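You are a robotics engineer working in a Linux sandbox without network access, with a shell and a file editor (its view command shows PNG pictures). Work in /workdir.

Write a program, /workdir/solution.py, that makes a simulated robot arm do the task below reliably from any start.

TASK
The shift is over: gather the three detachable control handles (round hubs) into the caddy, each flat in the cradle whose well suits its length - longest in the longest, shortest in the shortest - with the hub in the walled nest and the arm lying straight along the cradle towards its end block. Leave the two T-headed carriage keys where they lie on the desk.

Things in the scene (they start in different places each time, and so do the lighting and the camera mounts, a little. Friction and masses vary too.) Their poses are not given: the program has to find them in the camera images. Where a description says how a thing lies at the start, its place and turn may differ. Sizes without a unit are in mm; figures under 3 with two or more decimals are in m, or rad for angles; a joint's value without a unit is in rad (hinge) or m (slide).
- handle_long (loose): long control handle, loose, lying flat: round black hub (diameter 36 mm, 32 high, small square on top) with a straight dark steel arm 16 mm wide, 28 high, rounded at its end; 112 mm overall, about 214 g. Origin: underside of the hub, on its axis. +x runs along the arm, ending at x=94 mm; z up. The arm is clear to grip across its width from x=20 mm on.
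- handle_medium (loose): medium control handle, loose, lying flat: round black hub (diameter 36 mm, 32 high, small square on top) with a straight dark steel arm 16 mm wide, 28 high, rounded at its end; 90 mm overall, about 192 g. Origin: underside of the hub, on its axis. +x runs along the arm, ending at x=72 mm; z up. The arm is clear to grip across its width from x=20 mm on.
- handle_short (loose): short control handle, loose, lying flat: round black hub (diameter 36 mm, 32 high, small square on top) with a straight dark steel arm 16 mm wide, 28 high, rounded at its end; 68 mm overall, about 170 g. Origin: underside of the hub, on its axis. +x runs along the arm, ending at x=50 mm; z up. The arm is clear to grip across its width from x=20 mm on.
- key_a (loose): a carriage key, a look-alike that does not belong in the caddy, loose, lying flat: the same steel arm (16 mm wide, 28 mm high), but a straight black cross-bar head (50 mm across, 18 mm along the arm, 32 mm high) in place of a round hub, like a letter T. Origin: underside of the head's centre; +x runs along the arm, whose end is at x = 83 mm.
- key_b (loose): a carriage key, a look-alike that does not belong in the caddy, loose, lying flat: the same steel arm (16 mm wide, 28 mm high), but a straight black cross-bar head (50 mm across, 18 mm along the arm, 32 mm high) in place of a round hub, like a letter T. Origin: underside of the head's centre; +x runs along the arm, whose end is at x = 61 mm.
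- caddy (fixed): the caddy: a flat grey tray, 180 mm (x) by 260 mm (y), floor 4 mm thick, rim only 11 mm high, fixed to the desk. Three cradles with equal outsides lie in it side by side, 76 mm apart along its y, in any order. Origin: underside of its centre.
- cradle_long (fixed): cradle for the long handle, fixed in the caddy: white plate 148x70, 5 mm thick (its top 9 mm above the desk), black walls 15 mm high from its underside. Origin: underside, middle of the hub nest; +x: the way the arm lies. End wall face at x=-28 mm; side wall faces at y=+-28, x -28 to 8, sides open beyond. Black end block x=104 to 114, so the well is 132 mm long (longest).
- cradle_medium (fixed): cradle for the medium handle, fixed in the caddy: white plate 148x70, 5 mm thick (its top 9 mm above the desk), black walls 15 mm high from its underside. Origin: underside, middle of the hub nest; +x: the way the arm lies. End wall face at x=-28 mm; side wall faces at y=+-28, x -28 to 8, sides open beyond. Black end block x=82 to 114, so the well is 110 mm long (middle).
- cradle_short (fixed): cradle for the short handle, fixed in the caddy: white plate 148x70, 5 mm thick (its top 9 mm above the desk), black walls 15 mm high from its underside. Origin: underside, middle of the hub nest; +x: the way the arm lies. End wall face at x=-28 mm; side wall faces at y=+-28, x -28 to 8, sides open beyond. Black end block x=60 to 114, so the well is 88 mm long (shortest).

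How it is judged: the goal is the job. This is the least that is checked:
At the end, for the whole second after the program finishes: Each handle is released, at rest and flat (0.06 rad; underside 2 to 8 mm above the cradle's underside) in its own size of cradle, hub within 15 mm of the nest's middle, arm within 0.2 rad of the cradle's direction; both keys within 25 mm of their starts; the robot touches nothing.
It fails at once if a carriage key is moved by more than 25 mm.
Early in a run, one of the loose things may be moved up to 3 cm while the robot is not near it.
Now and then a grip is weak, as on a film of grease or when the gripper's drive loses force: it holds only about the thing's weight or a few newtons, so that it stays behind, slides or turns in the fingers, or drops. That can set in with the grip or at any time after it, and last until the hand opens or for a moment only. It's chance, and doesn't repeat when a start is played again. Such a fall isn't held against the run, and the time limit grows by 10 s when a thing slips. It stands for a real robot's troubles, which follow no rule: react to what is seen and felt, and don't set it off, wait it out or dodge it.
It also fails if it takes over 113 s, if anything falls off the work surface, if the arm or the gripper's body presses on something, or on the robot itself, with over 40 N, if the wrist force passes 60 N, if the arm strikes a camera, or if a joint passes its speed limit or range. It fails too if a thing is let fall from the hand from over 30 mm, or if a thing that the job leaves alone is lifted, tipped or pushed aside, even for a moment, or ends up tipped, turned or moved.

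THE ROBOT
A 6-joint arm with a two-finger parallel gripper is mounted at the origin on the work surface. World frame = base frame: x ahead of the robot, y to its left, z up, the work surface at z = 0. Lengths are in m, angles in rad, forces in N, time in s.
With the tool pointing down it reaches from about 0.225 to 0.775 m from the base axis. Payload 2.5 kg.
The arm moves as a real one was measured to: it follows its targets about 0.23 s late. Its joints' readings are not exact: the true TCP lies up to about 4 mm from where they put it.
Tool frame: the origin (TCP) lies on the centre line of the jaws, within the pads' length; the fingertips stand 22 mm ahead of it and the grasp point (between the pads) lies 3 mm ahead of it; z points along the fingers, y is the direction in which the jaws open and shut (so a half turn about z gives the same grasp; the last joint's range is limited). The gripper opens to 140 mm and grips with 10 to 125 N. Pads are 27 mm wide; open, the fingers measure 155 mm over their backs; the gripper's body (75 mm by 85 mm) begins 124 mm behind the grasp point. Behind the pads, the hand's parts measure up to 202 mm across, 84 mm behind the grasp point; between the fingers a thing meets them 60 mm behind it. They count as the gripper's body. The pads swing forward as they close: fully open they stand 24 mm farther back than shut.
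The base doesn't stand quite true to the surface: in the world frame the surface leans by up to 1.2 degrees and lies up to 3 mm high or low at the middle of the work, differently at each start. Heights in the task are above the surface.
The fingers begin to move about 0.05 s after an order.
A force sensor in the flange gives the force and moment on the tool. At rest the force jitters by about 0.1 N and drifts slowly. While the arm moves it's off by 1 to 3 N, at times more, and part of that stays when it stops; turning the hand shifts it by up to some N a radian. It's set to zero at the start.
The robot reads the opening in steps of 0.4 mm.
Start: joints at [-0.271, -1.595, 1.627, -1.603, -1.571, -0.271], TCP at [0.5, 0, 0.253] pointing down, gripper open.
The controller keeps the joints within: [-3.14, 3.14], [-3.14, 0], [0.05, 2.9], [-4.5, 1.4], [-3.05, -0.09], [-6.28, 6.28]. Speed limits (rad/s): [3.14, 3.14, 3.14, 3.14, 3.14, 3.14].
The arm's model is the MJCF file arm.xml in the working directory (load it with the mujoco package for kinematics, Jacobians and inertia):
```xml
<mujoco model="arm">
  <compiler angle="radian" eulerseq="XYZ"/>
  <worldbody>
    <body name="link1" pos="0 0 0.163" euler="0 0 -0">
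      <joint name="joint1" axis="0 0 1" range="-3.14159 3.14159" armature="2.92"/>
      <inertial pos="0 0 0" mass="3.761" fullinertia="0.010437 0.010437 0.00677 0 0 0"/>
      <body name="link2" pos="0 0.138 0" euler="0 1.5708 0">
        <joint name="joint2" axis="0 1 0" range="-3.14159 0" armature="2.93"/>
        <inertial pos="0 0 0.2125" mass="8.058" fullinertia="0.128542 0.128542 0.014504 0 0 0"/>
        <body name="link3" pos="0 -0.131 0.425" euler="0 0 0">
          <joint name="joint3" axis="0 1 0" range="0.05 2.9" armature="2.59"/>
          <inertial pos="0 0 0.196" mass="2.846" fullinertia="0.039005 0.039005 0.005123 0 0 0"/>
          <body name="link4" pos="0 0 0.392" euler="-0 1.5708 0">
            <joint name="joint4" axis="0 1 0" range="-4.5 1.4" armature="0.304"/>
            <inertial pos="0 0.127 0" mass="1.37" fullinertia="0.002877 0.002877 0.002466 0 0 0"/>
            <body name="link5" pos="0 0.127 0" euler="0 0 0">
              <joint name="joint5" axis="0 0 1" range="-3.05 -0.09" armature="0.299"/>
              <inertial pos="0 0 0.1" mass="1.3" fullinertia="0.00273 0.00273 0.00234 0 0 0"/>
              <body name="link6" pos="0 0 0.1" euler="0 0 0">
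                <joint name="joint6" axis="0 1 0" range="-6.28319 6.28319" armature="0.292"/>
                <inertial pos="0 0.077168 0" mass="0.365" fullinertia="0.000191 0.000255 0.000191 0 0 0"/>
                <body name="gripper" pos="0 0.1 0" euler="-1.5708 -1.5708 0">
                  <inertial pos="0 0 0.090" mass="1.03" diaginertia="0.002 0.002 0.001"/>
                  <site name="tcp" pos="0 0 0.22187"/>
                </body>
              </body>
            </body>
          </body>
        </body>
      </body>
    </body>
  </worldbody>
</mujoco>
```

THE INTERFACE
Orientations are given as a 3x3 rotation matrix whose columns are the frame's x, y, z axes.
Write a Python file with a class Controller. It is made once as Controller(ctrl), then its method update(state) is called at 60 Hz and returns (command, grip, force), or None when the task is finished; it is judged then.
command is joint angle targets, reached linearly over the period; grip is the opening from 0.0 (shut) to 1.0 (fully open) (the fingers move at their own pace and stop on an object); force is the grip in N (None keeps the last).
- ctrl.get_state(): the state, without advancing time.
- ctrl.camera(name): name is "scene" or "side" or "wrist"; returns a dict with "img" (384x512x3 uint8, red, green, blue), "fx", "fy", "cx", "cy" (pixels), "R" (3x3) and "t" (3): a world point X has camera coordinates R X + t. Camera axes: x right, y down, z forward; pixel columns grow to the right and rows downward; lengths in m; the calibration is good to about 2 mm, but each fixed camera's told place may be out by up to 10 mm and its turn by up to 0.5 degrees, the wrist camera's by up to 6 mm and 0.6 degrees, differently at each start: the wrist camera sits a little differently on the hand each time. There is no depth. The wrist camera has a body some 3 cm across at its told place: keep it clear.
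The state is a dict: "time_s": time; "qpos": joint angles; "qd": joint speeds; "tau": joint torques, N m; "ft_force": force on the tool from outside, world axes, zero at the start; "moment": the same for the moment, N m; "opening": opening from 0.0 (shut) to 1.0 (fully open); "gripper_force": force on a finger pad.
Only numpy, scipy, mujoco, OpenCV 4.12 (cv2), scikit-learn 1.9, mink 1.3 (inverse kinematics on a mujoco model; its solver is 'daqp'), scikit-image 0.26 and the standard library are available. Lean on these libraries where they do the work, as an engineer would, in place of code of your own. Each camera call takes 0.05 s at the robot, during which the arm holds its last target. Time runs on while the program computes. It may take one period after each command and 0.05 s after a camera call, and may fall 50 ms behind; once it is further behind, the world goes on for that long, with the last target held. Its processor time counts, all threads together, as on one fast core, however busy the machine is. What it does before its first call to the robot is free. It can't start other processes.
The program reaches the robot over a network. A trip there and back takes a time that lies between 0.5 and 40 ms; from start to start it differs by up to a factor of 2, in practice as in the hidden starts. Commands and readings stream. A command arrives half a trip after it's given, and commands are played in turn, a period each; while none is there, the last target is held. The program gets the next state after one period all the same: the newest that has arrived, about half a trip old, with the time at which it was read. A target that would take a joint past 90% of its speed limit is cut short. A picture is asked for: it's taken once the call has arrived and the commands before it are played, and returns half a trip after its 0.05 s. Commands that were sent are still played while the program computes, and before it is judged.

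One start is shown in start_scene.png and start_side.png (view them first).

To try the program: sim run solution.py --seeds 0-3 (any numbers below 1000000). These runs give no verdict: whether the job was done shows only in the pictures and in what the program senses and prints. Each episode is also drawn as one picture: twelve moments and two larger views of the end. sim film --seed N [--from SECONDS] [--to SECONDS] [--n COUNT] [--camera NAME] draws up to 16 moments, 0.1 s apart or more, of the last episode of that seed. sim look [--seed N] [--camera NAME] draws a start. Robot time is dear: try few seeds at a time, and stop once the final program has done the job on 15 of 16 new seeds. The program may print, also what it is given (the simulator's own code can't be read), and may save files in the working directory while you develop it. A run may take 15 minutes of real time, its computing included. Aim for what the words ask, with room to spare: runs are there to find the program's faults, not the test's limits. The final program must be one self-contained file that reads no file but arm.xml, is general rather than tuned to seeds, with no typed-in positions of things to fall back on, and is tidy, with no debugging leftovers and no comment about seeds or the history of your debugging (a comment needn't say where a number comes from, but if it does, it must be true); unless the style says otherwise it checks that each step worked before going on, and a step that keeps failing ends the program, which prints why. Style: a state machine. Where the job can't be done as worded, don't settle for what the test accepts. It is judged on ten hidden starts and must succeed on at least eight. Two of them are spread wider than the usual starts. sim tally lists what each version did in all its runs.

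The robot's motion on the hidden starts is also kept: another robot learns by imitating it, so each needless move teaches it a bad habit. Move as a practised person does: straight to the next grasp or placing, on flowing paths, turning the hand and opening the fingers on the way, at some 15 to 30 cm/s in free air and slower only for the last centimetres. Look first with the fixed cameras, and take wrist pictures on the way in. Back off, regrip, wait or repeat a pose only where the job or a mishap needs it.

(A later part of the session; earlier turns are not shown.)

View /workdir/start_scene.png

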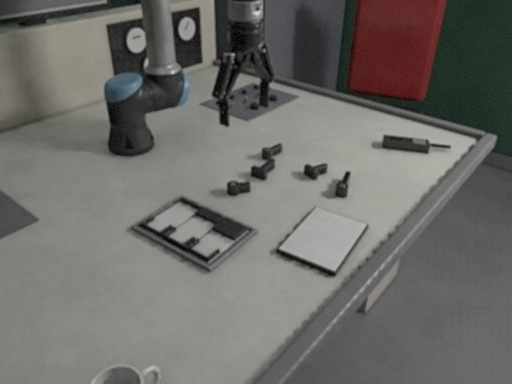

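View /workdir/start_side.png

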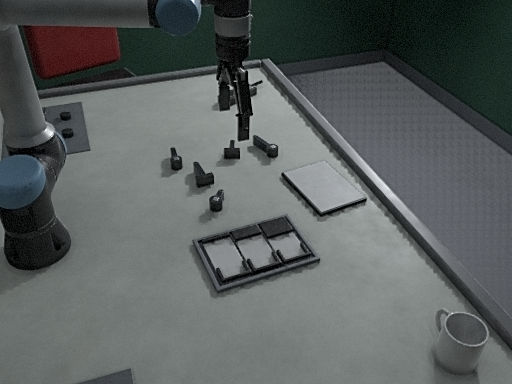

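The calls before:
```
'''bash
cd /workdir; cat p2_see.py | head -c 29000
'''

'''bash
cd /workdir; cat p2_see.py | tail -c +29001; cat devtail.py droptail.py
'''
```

```text

# ---------------------------------------------------------------- pictures

def fill(canvas, pixels, value):
    """Paint the convex hull of some points."""
    hull = cv2.convexHull(np.clip(pixels * 16, -1e5, 1e5).round().astype(np.int32))
    cv2.fillConvexPoly(canvas, hull, value, cv2.LINE_8, 4)


def sample(image, pixels, outside, method=cv2.INTER_LINEAR):
    return cv2.remap(image, pixels.astype(np.float32), None, method,
                     borderMode=cv2.BORDER_CONSTANT, borderValue=outside)


class View:
    """One picture, with the robot's posture when it was taken."""

    def __init__(self, name, shot, hand, gap, joints):
        self.name, self.hand, self.gap, self.joints = name, hand, gap, joints
        self.grey = shot["img"].mean(axis=2, dtype=np.float32)
        self.focal = np.array([shot["fx"], shot["fy"]])
        self.centre = np.array([shot["cx"], shot["cy"]])
        self.told = self.extrinsic(shot)
        self.tone = (self.grey + 0.5) / self.desk_brightness()
        self.solid = self.darkness()

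    @staticmethod
    def extrinsic(shot):
        T = np.eye(4)
        T[:3, :3], T[:3, 3] = shot["R"], shot["t"]
        return T

    def project(self, points):
        """Pixels of points that are given in camera coordinates."""
        return points[..., :2] / np.maximum(points[..., 2:], 0.02) * self.focal + self.centre

    def darkness(self):
        """From 0 (desk or shadow) to 1 (a dark thing), with squares and glints filled in."""
        dark = np.clip((0.83 - self.tone) / 0.27, 0, 1)
        side = 0.022 * self.focal[0] / np.linalg.norm(self.told[:3, :3].T @ self.told[:3, 3] + (*MIDDLE, 0))
        _, labels, stats, _ = cv2.connectedComponentsWithStats((dark < 0.7).astype(np.uint8), connectivity=4)
        hole = stats[:, cv2.CC_STAT_AREA] < 1.5 * side ** 2
        hole[0] = False
        return np.where(hole[labels], 1, dark)

    def desk_brightness(self):
        """The picture as the bare desk would show: a robust quadratic over the work area."""
        height, width = self.grey.shape
        v, u = (a.ravel() for a in np.mgrid[4:height:8, 4:width:8])
        eye = np.linalg.inv(self.told)
        rays = np.c_[(np.c_[u, v] - self.centre) / self.focal, np.ones(len(u))] @ eye[:3, :3].T
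        ground = eye[:2, 3] + rays[:, :2] * eye[2, 3] / np.maximum(-rays[:, 2:], 1e-3)
        near = (np.hypot(*ground.T) < REACH[1]) & (ground[:, 0] > 0)
        u, v, grey = u / width - 0.5, v / height - 0.5, self.grey[v, u]
        basis = np.c_[np.ones(len(u)), u, v, u * u, u * v, v * v]
        level = np.full(len(u), np.percentile(grey[near], 65))
        for band in (0.2, 0.15, 0.1, 0.1):
            use = near & (np.abs(grey / level - 1) < band)
            normal = basis[use].T @ basis[use] + np.diag([1e-6] + [0.3] * 5)
            level = basis @ np.linalg.solve(normal, basis[use].T @ grey[use])
        level = np.maximum(level, 20).reshape(height // 8, width // 8).astype(np.float32)
        return cv2.resize(level, (width, height))


class Grid(namedtuple("Grid", "xy step")):
    """A patch of the desk in square cells."""

    @classmethod
    def around(cls, centre, half_size, step):
        counts = np.round(np.broadcast_to(half_size, 2) / step).astype(int)
        xs, ys = (c + step * np.arange(-n, n + 1) for c, n in zip(centre, counts))
        return cls(np.stack(np.meshgrid(xs, ys), axis=-1), step)


class Match(namedtuple("Match", "count share")):
    """How many points of an outline were in view, and the share of them found on an edge."""

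    @property
    def seen(self):
        return self.count >= 15

    @property
    def good(self):
        return self.seen and self.share >= 0.62

    @property
    def merit(self):
        return self.count * (2 * self.share - 1)


def plan_view(parts, yaw, step, radius, values):
    """The parts seen from straight above, centred on their origin; values: shade -> number."""
    cells = int(np.ceil(radius / step))
    canvas = np.zeros((3 * (2 * cells + 1),) * 2, np.float32)
    turn = frame(yaw=yaw)
    for part in parts:
        fill(canvas, 3 * (apply(turn, part.corners)[:, :2] / step + cells) + 1, values[part.shade])
    return cv2.resize(canvas, (2 * cells + 1,) * 2, interpolation=cv2.INTER_AREA)


def top_face(name, yaw, step, square=0.0):
    """A thing from above, about the middle of its arm: 1 where it is dark."""
    parts = [Part(p.corners - (ARM_END[name] / 2, 0, 0), p.shade) for p in SHAPES[name]]
    return plan_view(parts, yaw, step, ARM_END[name] / 2 + 0.032, {DARK: 1.0, LIGHT: square})


@functools.lru_cache(maxsize=None)
def stencil(name, yaw, step):
    """Weights that favour a thing's footprint with clear desk round it, and its area."""
    inside = top_face(name, yaw, step, square=1.0)
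    size = 2 * round(0.009 / step) + 1
    around = cv2.dilate(inside, cv2.getStructuringElement(cv2.MORPH_ELLIPSE, (size, size)))
    return 3 * inside - around, inside.sum()


def consensus(maps):
    """What several occupancy maps agree on, forgiving one that glare has paled."""
    ranked = np.sort(maps, axis=0)
    runner_up = ranked[min(1, len(maps) - 1)]
    return ranked[0] + 0.35 * np.nan_to_num(runner_up - ranked[0])


def correlate(image, weights):
    return cv2.filter2D(image, -1, weights, borderType=cv2.BORDER_CONSTANT)


def stencil_scores(occupied, grid, name, yaws):
    """For each yaw and cell, the area that speaks for the thing less the area against it."""
    stencils = [stencil(name, yaw, grid.step) for yaw in yaws]
    return np.stack([correlate(occupied, weights) - area for weights, area in stencils]) * grid.step ** 2


def peak(scores, grid, name, yaws, allowed):
    """The best (score, x, y, yaw) with the thing's middle on an allowed cell."""
    k, row, col = np.unravel_index(np.where(allowed, scores, -1).argmax(), scores.shape)
    along = np.array([np.cos(yaws[k]), np.sin(yaws[k])])
    return (scores[k, row, col], *(grid.xy[row, col] - along * ARM_END[name] / 2), yaws[k])


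# ---------------------------------------------------------------- the estimate of the scene

class Scene:
    """An iterated Kalman filter over the things' poses and the errors of the set-up.

    Poses are (x, y, z, yaw, pitch, roll) on the desk, or in the hand for the held handle.
    A camera's error is a shift, a turn and the swelling of dark shapes in pixels. "wobble"
    is the error of the hand's pose in the latest wrist picture.
    """

    LYING = (0.02, 0.02, 0.0005, 0.3, 0.003, 0.003)
    FALLEN = (0.02, 0.02, 0.006, 0.3, 0.15, 0.15)
    WOBBLE = (0.0006,) * 3 + (0.001,) * 3
    PRIORS = {"scene": (0.006,) * 3 + (0.005,) * 3 + (0.3,),
              "side": (0.006,) * 3 + (0.005,) * 3 + (0.3,),
              "wrist": (0.004,) * 3 + (0.006,) * 3 + (0.3,),
              "wobble": WOBBLE, "desk": (0.003, 0.012, 0.012),
              **dict.fromkeys(("caddy",) + THINGS, LYING)}

    def __init__(self):
        ends = np.cumsum([len(s) for s in self.PRIORS.values()])
        self.at = {n: slice(end - len(s), end) for (n, s), end in zip(self.PRIORS.items(), ends)}
        self.x = np.zeros(ends[-1])
        self.cov = np.diag(np.concatenate(list(self.PRIORS.values())) ** 2)
        self.shapes = {}
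        self.order = None
        self.held = None
        self.background = {}

    def __getitem__(self, name):
        return self.x[self.at[name]]

    def copy(self):
        twin = copy.copy(self)
        twin.x, twin.cov, twin.shapes = self.x.copy(), self.cov.copy(), dict(self.shapes)
        return twin

    def reset(self, name, value, sigma):
        at = self.at[name]
        self.x[at] = value
        self.cov[at, :] = self.cov[:, at] = 0
        self.cov[at, at] = np.diag(np.square(sigma))

    def loosen(self, name, sigma):
        self.cov[self.at[name], self.at[name]] += np.diag(np.square(sigma))

    def put(self, name, pose, sigma=LYING):
        self.shapes[name] = caddy_parts(self.order) if name == "caddy" else SHAPES[name]
        self.reset(name, pose, sigma)

    def desk(self):
        height, pitch, roll = self["desk"]
        return frame(*MIDDLE, height, 0, pitch, roll) @ frame(*-MIDDLE)

    def world(self, name):
        return self.desk() @ frame(*self[name])

    def nest(self, name):
        """Where a handle's origin belongs, on the desk."""
        slot = self.order.index(name) - 1
        return frame(*self["caddy"]) @ frame(NEST_X, CRADLE_PITCH * slot, PLATE_TOP)

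    # ---- what a camera should see

    def to_camera(self, view, in_hand):
        """From the hand's or the desk's frame to the camera's."""
        error = self[view.name][:6]
        if view.name == "wrist" and not in_hand:
            error = error + self["wobble"]
        return frame(*error) @ view.told @ (view.hand if in_hand else self.desk())

    def bodies(self, view):
        """(name, parts, transform to the camera), with the nearer ones later."""
        desk, hand = self.to_camera(view, False), self.to_camera(view, True)
        places = {n: (hand if n == self.held else desk) @ frame(*self[n]) for n in self.shapes}
        bodies = [(n, as_seen(self.shapes[n], T), T) for n, T in places.items()]
        bodies.sort(key=lambda b: (b[0] != "caddy", -np.linalg.norm(b[2][:3, 3])))
        return bodies + [("pads", pad_parts(view.gap), hand),
                         ("links", linkage_parts(view.gap), hand)]

    def render(self, view, without=(), fingers=HIDDEN):
        """The shade expected in each pixel."""
        shades = np.full(view.grey.shape, LIGHT, np.uint8)
        robot = np.zeros_like(shades)
        for name, parts, T in self.bodies(view):
            if name in without:
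                continue
            for part in parts:
                pixels = view.project(apply(T, part.corners))
                if name == "links" or (name == "pads" and fingers == HIDDEN):
                    fill(robot, pixels, 1)
                else:
                    fill(shades, pixels, part.shade)
        if view.name != "wrist":
            spine = apply(view.told, view.joints)
            ends = view.project(spine).round().astype(int).tolist()
            for a, b, depth in zip(ends, ends[1:], spine[:, 2]):
                cv2.line(robot, a, b, 1, int(0.15 * view.focal[0] / depth))
        shades[cv2.dilate(robot, np.ones((5, 5), np.uint8)) > 0] = HIDDEN
        return shades

    def outline(self, view, shades, parts, T):
        """Points of the parts' outlines where dark meets light, and normals to the light side."""
        points, normals = [], []
        for part in parts:
            if part.shade == VAGUE:
                continue
            pixels = view.project(apply(T, part.corners))
            hull = cv2.convexHull(pixels.astype(np.float32), returnPoints=False).ravel()
            hull = np.append(hull, hull[0])
            sides = np.diff(pixels[hull], axis=0)
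            lengths = np.hypot(*sides.T) + 1e-9
            ends = np.cumsum(lengths)
            along = np.arange(0.01, ends[-1], 4.0 if view.name == "wrist" else 2.0)
            k = np.searchsorted(ends, along)
            back = ((ends[k] - along) / lengths[k])[:, None]
            points.append(part.corners[hull[k]] * back + part.corners[hull[k + 1]] * (1 - back))
            outward = sides[k][:, ::-1] * (1, -1) / lengths[k, None]
            normals.append(outward if part.shade == DARK else -outward)
        points, normals = np.vstack(points), np.vstack(normals)
        probes = view.project(apply(T, points))[:, None] + normals[:, None] * [[-1.3], [1.5], [3]]
        keep = (sample(shades, probes, HIDDEN, cv2.INTER_NEAREST) == (DARK, LIGHT, LIGHT)).all(axis=1)
        return points[keep], normals[keep]

    @staticmethod
    def edge_offsets(view, pixels, normals, span):
        """How far along each normal the picture steps from dark to light, and if it does."""
        steps = np.arange(-span - 2, span + 2.1, 0.5)
        grey = sample(view.grey, pixels[:, None] + normals[:, None] * steps[:, None], np.nan)
        rise = np.nan_to_num(grey[:, 2:] - grey[:, :-2])
        contrast = np.nan_to_num((grey[:, 6:] - grey[:, :-6]) / (grey[:, :-6] + 10))
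        middle = rise[:, 2:-2]
        crest = (middle >= rise[:, 1:-3]) & (middle > rise[:, 3:-1])
        merit = crest * contrast * middle.clip(0) ** 0.5 / (1 + (steps[3:-3] / span) ** 2)
        rows, k = np.arange(len(pixels)), merit.argmax(axis=1)
        before, top, after = (rise[rows, k + i] for i in (1, 2, 3))
        fraction = 0.5 * (after - before) / np.maximum(2 * top - before - after, 1e-6)
        return steps[k + 3] + 0.5 * fraction.clip(-1, 1), contrast[rows, k] * crest[rows, k] > 0.2

    # ---- the filter

    def jacobian(self, view, name, T, points, normals):
        """How the points' pixels move along the normals as the state changes."""
        seen = apply(T, points)
        lateral = normals * view.focal / seen[:, 2:]
        push = np.c_[lateral, -(lateral * seen[:, :2]).sum(axis=1) / seen[:, 2]]
        J = np.zeros((len(points), len(self.x)))
        camera = np.c_[push, np.cross(seen, push)[:, ::-1]]
        J[:, self.at[view.name]] = np.c_[camera, np.ones(len(points))]
        if name == "pads":
            return J
        pose = frame(*self[name])
        push, lever = push @ T[:3, :3] @ pose[:3, :3].T, points @ pose[:3, :3].T
        axes = np.c_[(0, 0, 1), frame(yaw=self[name][3])[:3, 1], pose[:3, 0]]
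        J[:, self.at[name]] = np.c_[push, np.cross(lever, push) @ axes]
        if name != self.held:
            lever = lever + pose[:3, 3] - (*MIDDLE, 0)
            J[:, self.at["desk"]] = np.c_[push[:, 2], np.cross(lever, push)[:, 1::-1]]
            if view.name == "wrist":
                J[:, self.at["wobble"]] = camera
        return J

    def sighting(self, view, name, point, pixel):
        """Correct the state so that a point of a body falls near a pixel."""
        T = self.to_camera(view, False) @ frame(*self[name])
        J = self.jacobian(view, name, T, np.array([point, point]), np.eye(2))
        J[:, self.at[view.name].stop - 1] = 0
        gain = self.cov @ J.T @ np.linalg.inv(J @ self.cov @ J.T + 4 * np.eye(2))
        self.x += gain @ (pixel - view.project(apply(T, np.array(point))))
        self.cov -= gain @ J @ self.cov

    def fit(self, views, names, spans=(5, 3, 2, 2)):
        """Fit the named bodies to edges sought within the spans; return a Match for each."""
        prior, information = self.x.copy(), np.linalg.inv(self.cov)
        for span in spans:
            normal, pull = information.copy(), information @ (prior - self.x)
            hits = {name: [] for name in names}
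            for view in views:
                shades = self.render(view, fingers=DARK if "pads" in names else HIDDEN)
                for name, parts, T in self.bodies(view):
                    if name not in names or (name == "pads" and view.name != "wrist"):
                        continue
                    points, normals = self.outline(view, shades, parts, T)
                    if len(points) == 0:
                        continue
                    miss, found = self.edge_offsets(view, view.project(apply(T, points)), normals, span)
                    miss -= self[view.name][6]
                    hits[name].extend(found & (np.abs(miss) < 1.2))
                    # Neighbouring points share their errors, so a long outline counts for less.
                    weight = found / (1 + (3 * miss / span) ** 2) ** 2 / (0.5 + len(points) / 100)
                    J = self.jacobian(view, name, T, points, normals)
                    normal += J.T @ (J * weight[:, None])
                    pull += J.T @ (weight * miss)
            self.x += np.linalg.solve(normal, pull)
        self.cov = np.linalg.inv(normal)
        return {name: Match(len(h), float(np.mean(h)) if h else 0.0) for name, h in hits.items()}

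    # ---- searching

    def pixels(self, view, grid, height):
        T = self.to_camera(view, False)
        return view.project(grid.xy @ T[:3, :2].T + (T[:3, 2] * height + T[:3, 3]))

    def occupancy(self, view, grid):
        """How dark a thing-high column on each cell looks; NaN where something else may be."""
        known = cv2.dilate((self.render(view) != LIGHT).astype(np.uint8), np.ones((3, 3)))
        dark = np.where(known, np.nan, view.solid)
        layers = [sample(dark, self.pixels(view, grid, h), np.nan) for h in (0.003, 0.014, 0.025)]
        clear = np.fmin.reduce(layers)
        return np.where(np.isnan(layers).any(axis=0) & ~(clear < 0.5), np.nan, clear)

    def find_pads(self, view):
        """Learn how the wrist camera sits on the hand from where it sees the pads."""
        shades = self.render(view, fingers=DARK)
        points, normals = self.outline(view, shades, pad_parts(view.gap), self.to_camera(view, True))
        seen = apply(self.to_camera(view, True), points)
        steps = np.arange(-0.0084, 0.0085, 0.0007)
        shifts = box(steps, steps, steps[::2])
        pixels = view.project(seen + shifts[:, None])
        tone = cv2.GaussianBlur(view.tone, (0, 0), 0.7)
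        inside, outside = (sample(tone, pixels + side * normals, 0.0) for side in (-1.8, 1.8))
        step = outside - inside
        merit = step.clip(0, 0.15) + 0.5 * (-step).clip(0, 0.15) - 2 * (inside - 0.8).clip(0, 0.1)
        self.dbgp=shifts,merit.sum(axis=1)
        self["wrist"][:3] = shifts[merit.sum(axis=1).argmax()]
        return self.fit([view], ["pads"], (3, 2, 2))["pads"]

    def find_caddy(self, views):
        """Search the work area for the caddy and tell the order of its cradles."""
        values = {VAGUE: 0.4, LIGHT: 0.0, DARK: 1.0}
        orders = list(itertools.permutations(HANDLES))

        def match(tones, grid, order, yaw):
            pattern = plan_view(caddy_parts(order), yaw, grid.step, 0.165, values)
            scores = cv2.matchTemplate(tones, pattern, cv2.TM_CCOEFF_NORMED)
            _, score, _, (col, row) = cv2.minMaxLoc(scores)
            return score, grid.xy[row + len(pattern) // 2, col + len(pattern) // 2]

        def tones(view, grid):
            shade = np.clip((1 - view.tone) / 0.6, 0, 1)
            return sample(shade, self.pixels(view, grid, 0.014), 0.0)

        grid = Grid.around(MIDDLE, (0.42, 0.85), 0.005)
        both = cv2.GaussianBlur(np.mean([tones(v, grid) for v in views], axis=0), (0, 0), 1)
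        rough = [(*match(both, grid, ("medium",) * 3, yaw), yaw) for yaw in np.radians(range(0, 360, 10))]
        _, centre, rough_yaw = max(rough, key=lambda r: r[0])

        grid = Grid.around(centre, 0.2, 0.004)
        maps = [tones(v, grid) for v in views]

        def merit(guess):
            return sum(match(m, grid, *guess)[0] for m in maps)

        self.order, yaw = max(itertools.product(orders, (rough_yaw, rough_yaw + np.pi)), key=merit)
        _, yaw = max(((self.order, yaw + d) for d in np.radians(range(-8, 9, 2))), key=merit)
        self.order, _ = max(((order, yaw) for order in orders), key=merit)
        point = (0.0, 0.0, 0.014)
        pixels = [v.project(apply(self.to_camera(v, False), np.append(match(m, grid, self.order, yaw)[1], point[2])))
                  for v, m in zip(views, maps)]
        self.put("caddy", (*centre, 0, yaw, 0, 0))
        for view, pixel in zip(views, pixels):
            self.sighting(view, "caddy", point, pixel)
        return self.fit(views, ["caddy"], (3, 2, 2, 2))["caddy"]

    def find_things(self, views, names):
        """Search the work area for things that lie flat on the desk; return their matches."""
        grid = Grid.around(MIDDLE, (0.33, 0.70), 0.003)
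        radius = np.linalg.norm(grid.xy, axis=2)
        maps = [self.occupancy(view, grid) for view in views]
        # What is left of the cameras' errors shifts their maps a little against each other.
        shifts, aligned = [np.zeros(2)], maps[:1]
        for other in maps[1:]:
            fine = [np.nan_to_num(m) * (radius < REACH[1]) for m in (other, consensus(aligned))]
            fine = [m - cv2.blur(m, (15, 15)) for m in fine]
            match = cv2.matchTemplate(fine[0], fine[1][6:-6, 6:-6], cv2.TM_CCORR)
            shift = np.array(cv2.minMaxLoc(match)[3]) - 6
            shifts.append(shift * grid.step)
            aligned.append(np.roll(other, -shift[::-1], axis=(0, 1)))
        merged = np.nan_to_num(consensus(aligned), nan=0.4)

        yaws = np.radians(range(0, 360, 10))
        anything = stencil_scores(merged, grid, "short", yaws[::2]).max(axis=0)
        anything[(radius < REACH[0]) | (radius > REACH[1])] = -1
        sites = []
        for _ in range(len(names) + 1):
            row, col = np.unravel_index(anything.argmax(), anything.shape)
            window = np.s_[max(row - 34, 0):row + 35, max(col - 34, 0):col + 35]
            patch = Grid(grid.xy[window], grid.step)
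            near = np.linalg.norm(patch.xy - grid.xy[row, col], axis=2) < 0.032
            sites.append([peak(stencil_scores(merged[window], patch, name, yaws), patch, name, yaws, near)
                          for name in names])
            (_, x, y, yaw), name = max(zip(sites[-1], names))
            apart = distance_to(grid.xy, name, (x, y, 0, yaw))
            anything[apart < 0.033], merged[apart < 0.018] = -1, 0
        sites = np.array(sites)
        kinds, chosen = linear_sum_assignment(sites[:, :, 0].T, maximize=True)
        self.dbg = merged, sites, shifts
        for k, site in zip(kinds, chosen):
            _, x, y, yaw = sites[site, k]
            self.put(names[k], (x, y, 0, yaw, 0, 0))
        point = np.array([0.03, 0, 0.014])
        seen = [(view, name, self.to_camera(view, False) @ frame(*shift) @ frame(*self[name]))
                for view, shift in zip(views, shifts) for name in names]
        for view, name, T in seen:
            self.sighting(view, name, point, view.project(apply(T, point)))
        return self.fit(views, names + ("caddy",), (5, 4, 3, 2, 2))

    def refind(self, view, name):
        """Seek a thing's top face near where it was; return a scene with it there, and the match."""
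        x, y, floor, yaw, pitch, roll = self[name]
        centre = apply(frame(x, y, 0, yaw), np.array([ARM_END[name] / 2, 0, 0]))[:2]
        grid = Grid.around(centre, 0.11, 0.002)
        tone = np.log(view.tone.clip(0.25, 1))
        tone[self.render(view, [name]) != LIGHT] = np.nan
        tone = sample(tone, self.pixels(view, grid, floor + 0.030), np.nan)
        known = np.isfinite(tone).astype(np.float32)
        tone = np.nan_to_num(tone)
        blurred = [cv2.GaussianBlur(m, (0, 0), 2) for m in (tone, known)]
        relief = known * (blurred[0] / (blurred[1] + 1e-6) - tone)
        turns = np.round(yaw / 0.1 + np.arange(-6, 7)) * 0.1
        scores = np.stack([correlate(relief, top_face(name, turn, grid.step)) for turn in turns])
        _, x, y, yaw = peak(scores, grid, name, turns, np.linalg.norm(grid.xy - centre, axis=2) < 0.05)
        trial = self.copy()
        trial.put(name, (x, y, floor, yaw, pitch, roll))
        return trial, trial.fit([view], [name], (6, 4, 2, 2))[name]

    def on_caddy(self, xy, margin=0.0):
        local = (xy - self["caddy"][:2]) @ frame(yaw=self["caddy"][3])[:2, :2]
        return (np.abs(local) < CADDY_HALF + margin).all(axis=-1)

    def note_background(self, views):
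        """Remember how the fixed cameras show the desk, with the loose things painted out."""
        for view in views:
            tone = view.tone.copy()
            tone[self.covered(view, 7)] = 1
            self.background[view.name] = view, tone

    def covered(self, view, size):
        """The pixels that the robot or a loose thing covers, with a border."""
        mask = (self.render(view) == HIDDEN).astype(np.uint8)
        for name, parts, T in self.bodies(view):
            for part in parts * (name in THINGS):
                fill(mask, view.project(apply(T, part.corners)), 1)
        return cv2.dilate(mask, np.ones((size, size), np.uint8)) > 0

    def evidence(self, view):
        """For each pixel, how much it speaks for or against something new being there."""
        dark = np.clip((0.75 - view.tone) / 0.2, 0, 1)
        if view.name in self.background:
            change = cv2.GaussianBlur(np.log(view.tone / self.background[view.name][1]), (0, 0), 0.7)
            new = np.clip((np.abs(change) - 0.07) / 0.2, 0, 1)
            votes = new * dark - (1 - new) * (1.2 - 0.9 * dark)
        else:
            votes = dark * (self.render(view) == LIGHT) - 1.2 * (1 - view.solid) * (view.tone > 0.8)
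        return np.where(self.covered(view, 3), 0, votes).astype(np.float32)

    def likely_poses(self, views, name, ways):
        """Guesses, best first, for a thing that is missing from the scene but has not gone far."""
        grid, layers = Grid.around(self[name][:2], 0.24, 0.003), np.arange(0, 0.09, 0.003)
        votes = [self.evidence(view) for view in views]
        volume = sum(np.stack([sample(vote, self.pixels(view, grid, z), 0.0) for z in layers], axis=2)
                     for view, vote in zip(views, votes))
        ground = self.heights(frame(*self[name][:2]), 0.24, name)[::3, ::3].T
        volume[layers < ground[..., None]] = -3
        radius = np.linalg.norm(grid.xy, axis=2)
        hubs = ndimage.uniform_filter(volume, 9, mode="constant", cval=-3)
        hubs[(radius < REACH[0]) | (radius > REACH[1])] = hubs[:, :, layers < 0.014] = -np.inf
        arms = ndimage.uniform_filter(volume, 4, mode="constant", cval=-3)
        turns = box(np.radians(range(0, 360, 8)), np.arange(-0.84, 0.85, 0.12), (0,))[:, :2]
        directions = Rotation.from_euler("ZY", turns).apply((1, 0, 0))
        reach = directions[:, None] * np.arange(0.021, ARM_END[name] - 0.004, 0.005)[:, None]
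        cameras = [self.to_camera(view, False) for view in views]

        def coverage(pose):
            total = 0.0
            for view, vote, T in zip(views, votes, cameras):
                parts = [view.project(apply(T @ frame(*pose), p.corners)) for p in SHAPES[name][:2]]
                left, top = np.vstack(parts).min(axis=0).astype(int).clip(0)
                patch = vote[top:top + 120, left:left + 120]
                mask = np.zeros((120, 120), np.uint8)
                for pixels in parts:
                    fill(mask, pixels - (left, top), 1)
                total += patch[mask[:len(patch), :patch.shape[1]] > 0].sum() * (0.4 if view.name == "wrist" else 1)
            return total

        guesses, coarse = [], hubs[::2, ::2, 1::2]
        for index in np.argsort(coarse, axis=None)[-120:]:
            cell = 2 * np.array(np.unravel_index(index, coarse.shape)) + (0, 0, 1)
            where = cell[:, None, None] + np.moveaxis(reach[..., [1, 0, 2]], 2, 0) / grid.step
            scores = ndimage.map_coordinates(arms, where, order=0, cval=-3).sum(axis=1)
            for _ in range(3):
                k = scores.argmax()
                scores[directions @ directions[k] > 0.95] = -np.inf
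                axis = np.r_[grid.xy[cell[0], cell[1]], layers[cell[2]], turns[k]]
                for side in {way % 2 for way in ways}:
                    guesses.append((coverage(about_hub(*axis, side * np.pi / 2)), side, axis))
        taken = []
        for _, side, axis in sorted(guesses, key=lambda guess: -guess[0]):
            if all(side != s or np.any(np.abs(wrap(axis - a)) > (0.007, 0.007, 0.007, 0.2, 0.2)) for s, a in taken):
                taken.append((side, axis))
                yield from (about_hub(*axis, way * np.pi / 2) for way in ways if way % 2 == side)

    def find_fallen(self, views, name, ways):
        """Seek a thing in 3-D round where it was, in the given ways up; return as refind."""
        results = []
        for pose in itertools.islice(self.likely_poses(views, name, ways), 80):
            trial = self.copy()
            trial.put(name, pose, self.FALLEN)
            results.append((trial, trial.fit(views, [name], (6, 4, 2))[name]))
            if len(results) >= 12 and len(results) % 2 == 0 and max(m.share * (m.count > 80) for _, m in results) > 0.85:
                break
        print('  tried',len(results))
        finalists, results = sorted(results, key=lambda result: result[1].merit)[-8:], []
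        for rough, _ in finalists:
            trial = self.copy()
            trial.put(name, rough[name], self.FALLEN)
            results.append((trial, trial.fit(views, [name], (5, 3, 2, 2))[name]))
        self.dbgf=results
        # Upright and upside down differ only in the square, so look for that.
        plausible = [(trial, match) for trial, match in results if way_up(trial[name]) % 2 or len(ways) == 1
                     or trial.shows_square(views[-1], name) == (way_up(trial[name]) == 0)]
        best, match = max(plausible or results, key=lambda result: result[1].merit)

        # Resting on the desk or on a plate pins its height and lean, if the pictures agree.
        x, y, _ = apply(frame(*best[name]), HUB_MIDDLE)
        level = self.copy()
        floor = PLATE_TOP * s
```

```text
elf.on_caddy(np.array([x, y]))
        level.put(name, resting(name, way_up(best[name]), x, y, floor, best[name][3]))
        again = level.fit(views, [name], (4, 3, 2))[name]
        print('  level',again,match)
        return (level, again) if again.merit > 0.85 * match.merit else (best, match)

    def shows_square(self, view, name):
        """False if the upper face of the hub is in view and has no square on it."""
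        T = self.to_camera(view, False) @ frame(*self[name])
        face = int(way_up(self[name]) == 0)
        rings = np.array([prism(arc(0, r, 0, 2 * np.pi, 16), HUB_HEIGHT)[face::2] for r in (0.003, 0.013)])
        pixels = view.project(apply(T, rings))
        if np.mean(sample(self.render(view), pixels, HIDDEN, cv2.INTER_NEAREST) == HIDDEN) > 0.3:
            return True
        square, rest = np.median(sample(view.grey, pixels, 0.0), axis=1)
        return square > 1.25 * rest

    def free_spot(self, near):
        """The nearest place on bare desk, in easy reach, with room to turn a handle over."""
        grid = Grid.around(MIDDLE, (0.33, 0.70), 0.005)
        bare = ~self.on_caddy(grid.xy)
        for view, tone in self.background.values():
            bare &= sample(tone, self.pixels(view, grid, 0.005), 1.0) > 0.65
        for name in set(self.shapes) & set(THINGS) - {self.held}:
            bare &= distance_to(grid.xy, name, self[name]) > 0.025
        room = cv2.distanceTransform(bare.astype(np.uint8), cv2.DIST_L2, 5) * grid.step
        radius = np.linalg.norm(grid.xy, axis=2)
        spots = grid.xy[(room > 0.09) & (radius > 0.36) & (radius < 0.58)]
        return spots[np.linalg.norm(spots - near, axis=1).argmin()] if len(spots) else None

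    def check_grip(self, view, thorough):
        """Fit the held handle, which may have slid and turned in the jaws; return as refind."""
        name, results = self.held, []
        guesses = [(self[name][4], 0.0)]
        if thorough:
            guesses += itertools.product(np.arange(0, -1.7, -0.2), (0, -0.007, -0.014))
        for pitch, slide in guesses:
            trial = self.copy()
            turn = frame(z=PIVOT + slide, pitch=pitch - self[name][4]) @ frame(z=-PIVOT)
            x, _, z = (turn @ frame(*self[name]))[:3, 3]
            play = 0.004 if thorough else 0.0015
            trial.reset(name, (x, 0, z, 0, pitch, 0), (play, 0.0006, 1.5 * play, 0.005, 0.005, 0.005))
            about_pivot = 0.08 * np.array([z - PIVOT, 0, -x, 0, 1, 0])
            trial.cov[self.at[name], self.at[name]] += np.outer(about_pivot, about_pivot)
            results.append((trial, trial.fit([view], [name], (5, 3, 2))[name]))
        return max(results, key=lambda result: result[1].merit)

    def heights(self, place, half_size, without):
        """A map, in 1 mm cells about a place on the desk, of the height of what is there."""
        cells = round(half_size * 1000)
        canvas = np.zeros((2 * cells + 1,) * 2, np.float32)
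        solids = [apply(np.linalg.inv(place) @ frame(*self[name]), part.corners)
                  for name, parts in self.shapes.items() if name != without for part in parts]
        for corners in sorted(solids, key=lambda c: c[:, 2].max()):
            fill(canvas, corners[:, 1::-1] * 1000 + cells, corners[:, 2].max())
        return canvas


import pickle as _pk, time as _tm
_Base = Controller
class Controller(_Base):
    def __init__(s, ctrl):
        s.log, s.pics = [], []
        super().__init__(ctrl)
    def look(s, camera):
        v = super().look(camera)
        s.pics.append(dict(t=s.state['time_s'], name=s.name, view={k: (x.astype(np.float16) if k == 'grey' else x) for k, x in v.__dict__.items() if k not in ('tone', 'solid')}, sc=_dump(s.scene)))
        return v
    def update(s, st):
        t = _tm.process_time()
        try:
            o = super().update(st)
        except Exception:
            import traceback; print(traceback.format_exc()); o = None
        s.log.append((st, s.path.pose.copy(), s.hand[:3, 3].copy(), s.gap, _tm.process_time() - t))
        if o is None:
            tag = '%06d' % (_tm.time_ns() // 1000 % 1000000)
            print('log', tag)
            _pk.dump((s.log, s.pics, _dump(s.scene)), open(f'/workdir/data/run_{tag}.pk', 'wb'))
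        return o
def _dump(sc):
    return dict(x=sc.x.copy(), cov=sc.cov.copy(), order=sc.order, held=sc.held, names=list(sc.shapes))

_Dev = Controller
class Controller(_Dev):
    """Test rig: weakens the grip once per handle, part-way through the carry."""
    def __init__(s, ctrl):
        super().__init__(ctrl); s.rng = np.random.default_rng(); s.done = set(); s.t0 = None; s.weak = None
    def carry(s):
        if s.name not in s.done:
            s.done.add(s.name); s.t0 = [s.state['time_s'], s.rng.uniform(*FRAC)]
        return (yield from super().carry())
    def update(s, st):
        o = super().update(st)
        if o is None: return o
        if s.t0 and len(s.t0) == 2: s.t0 = [s.t0[0] + s.t0[1] * (s.path.left(ACROSS) + .3)]
        if s.t0 and st['time_s'] > s.t0[0]:
            s.t0 = None; s.weak = st['time_s'] + DUR(s.rng); print('  INJECT', round(st['time_s'], 2), round(s.weak - st['time_s'], 2))
        if s.weak and st['time_s'] < s.weak and s.gap == 0 and not s.empty: return o[0], (s.hold.width + .00002) / .14, o[2]
        return o
```

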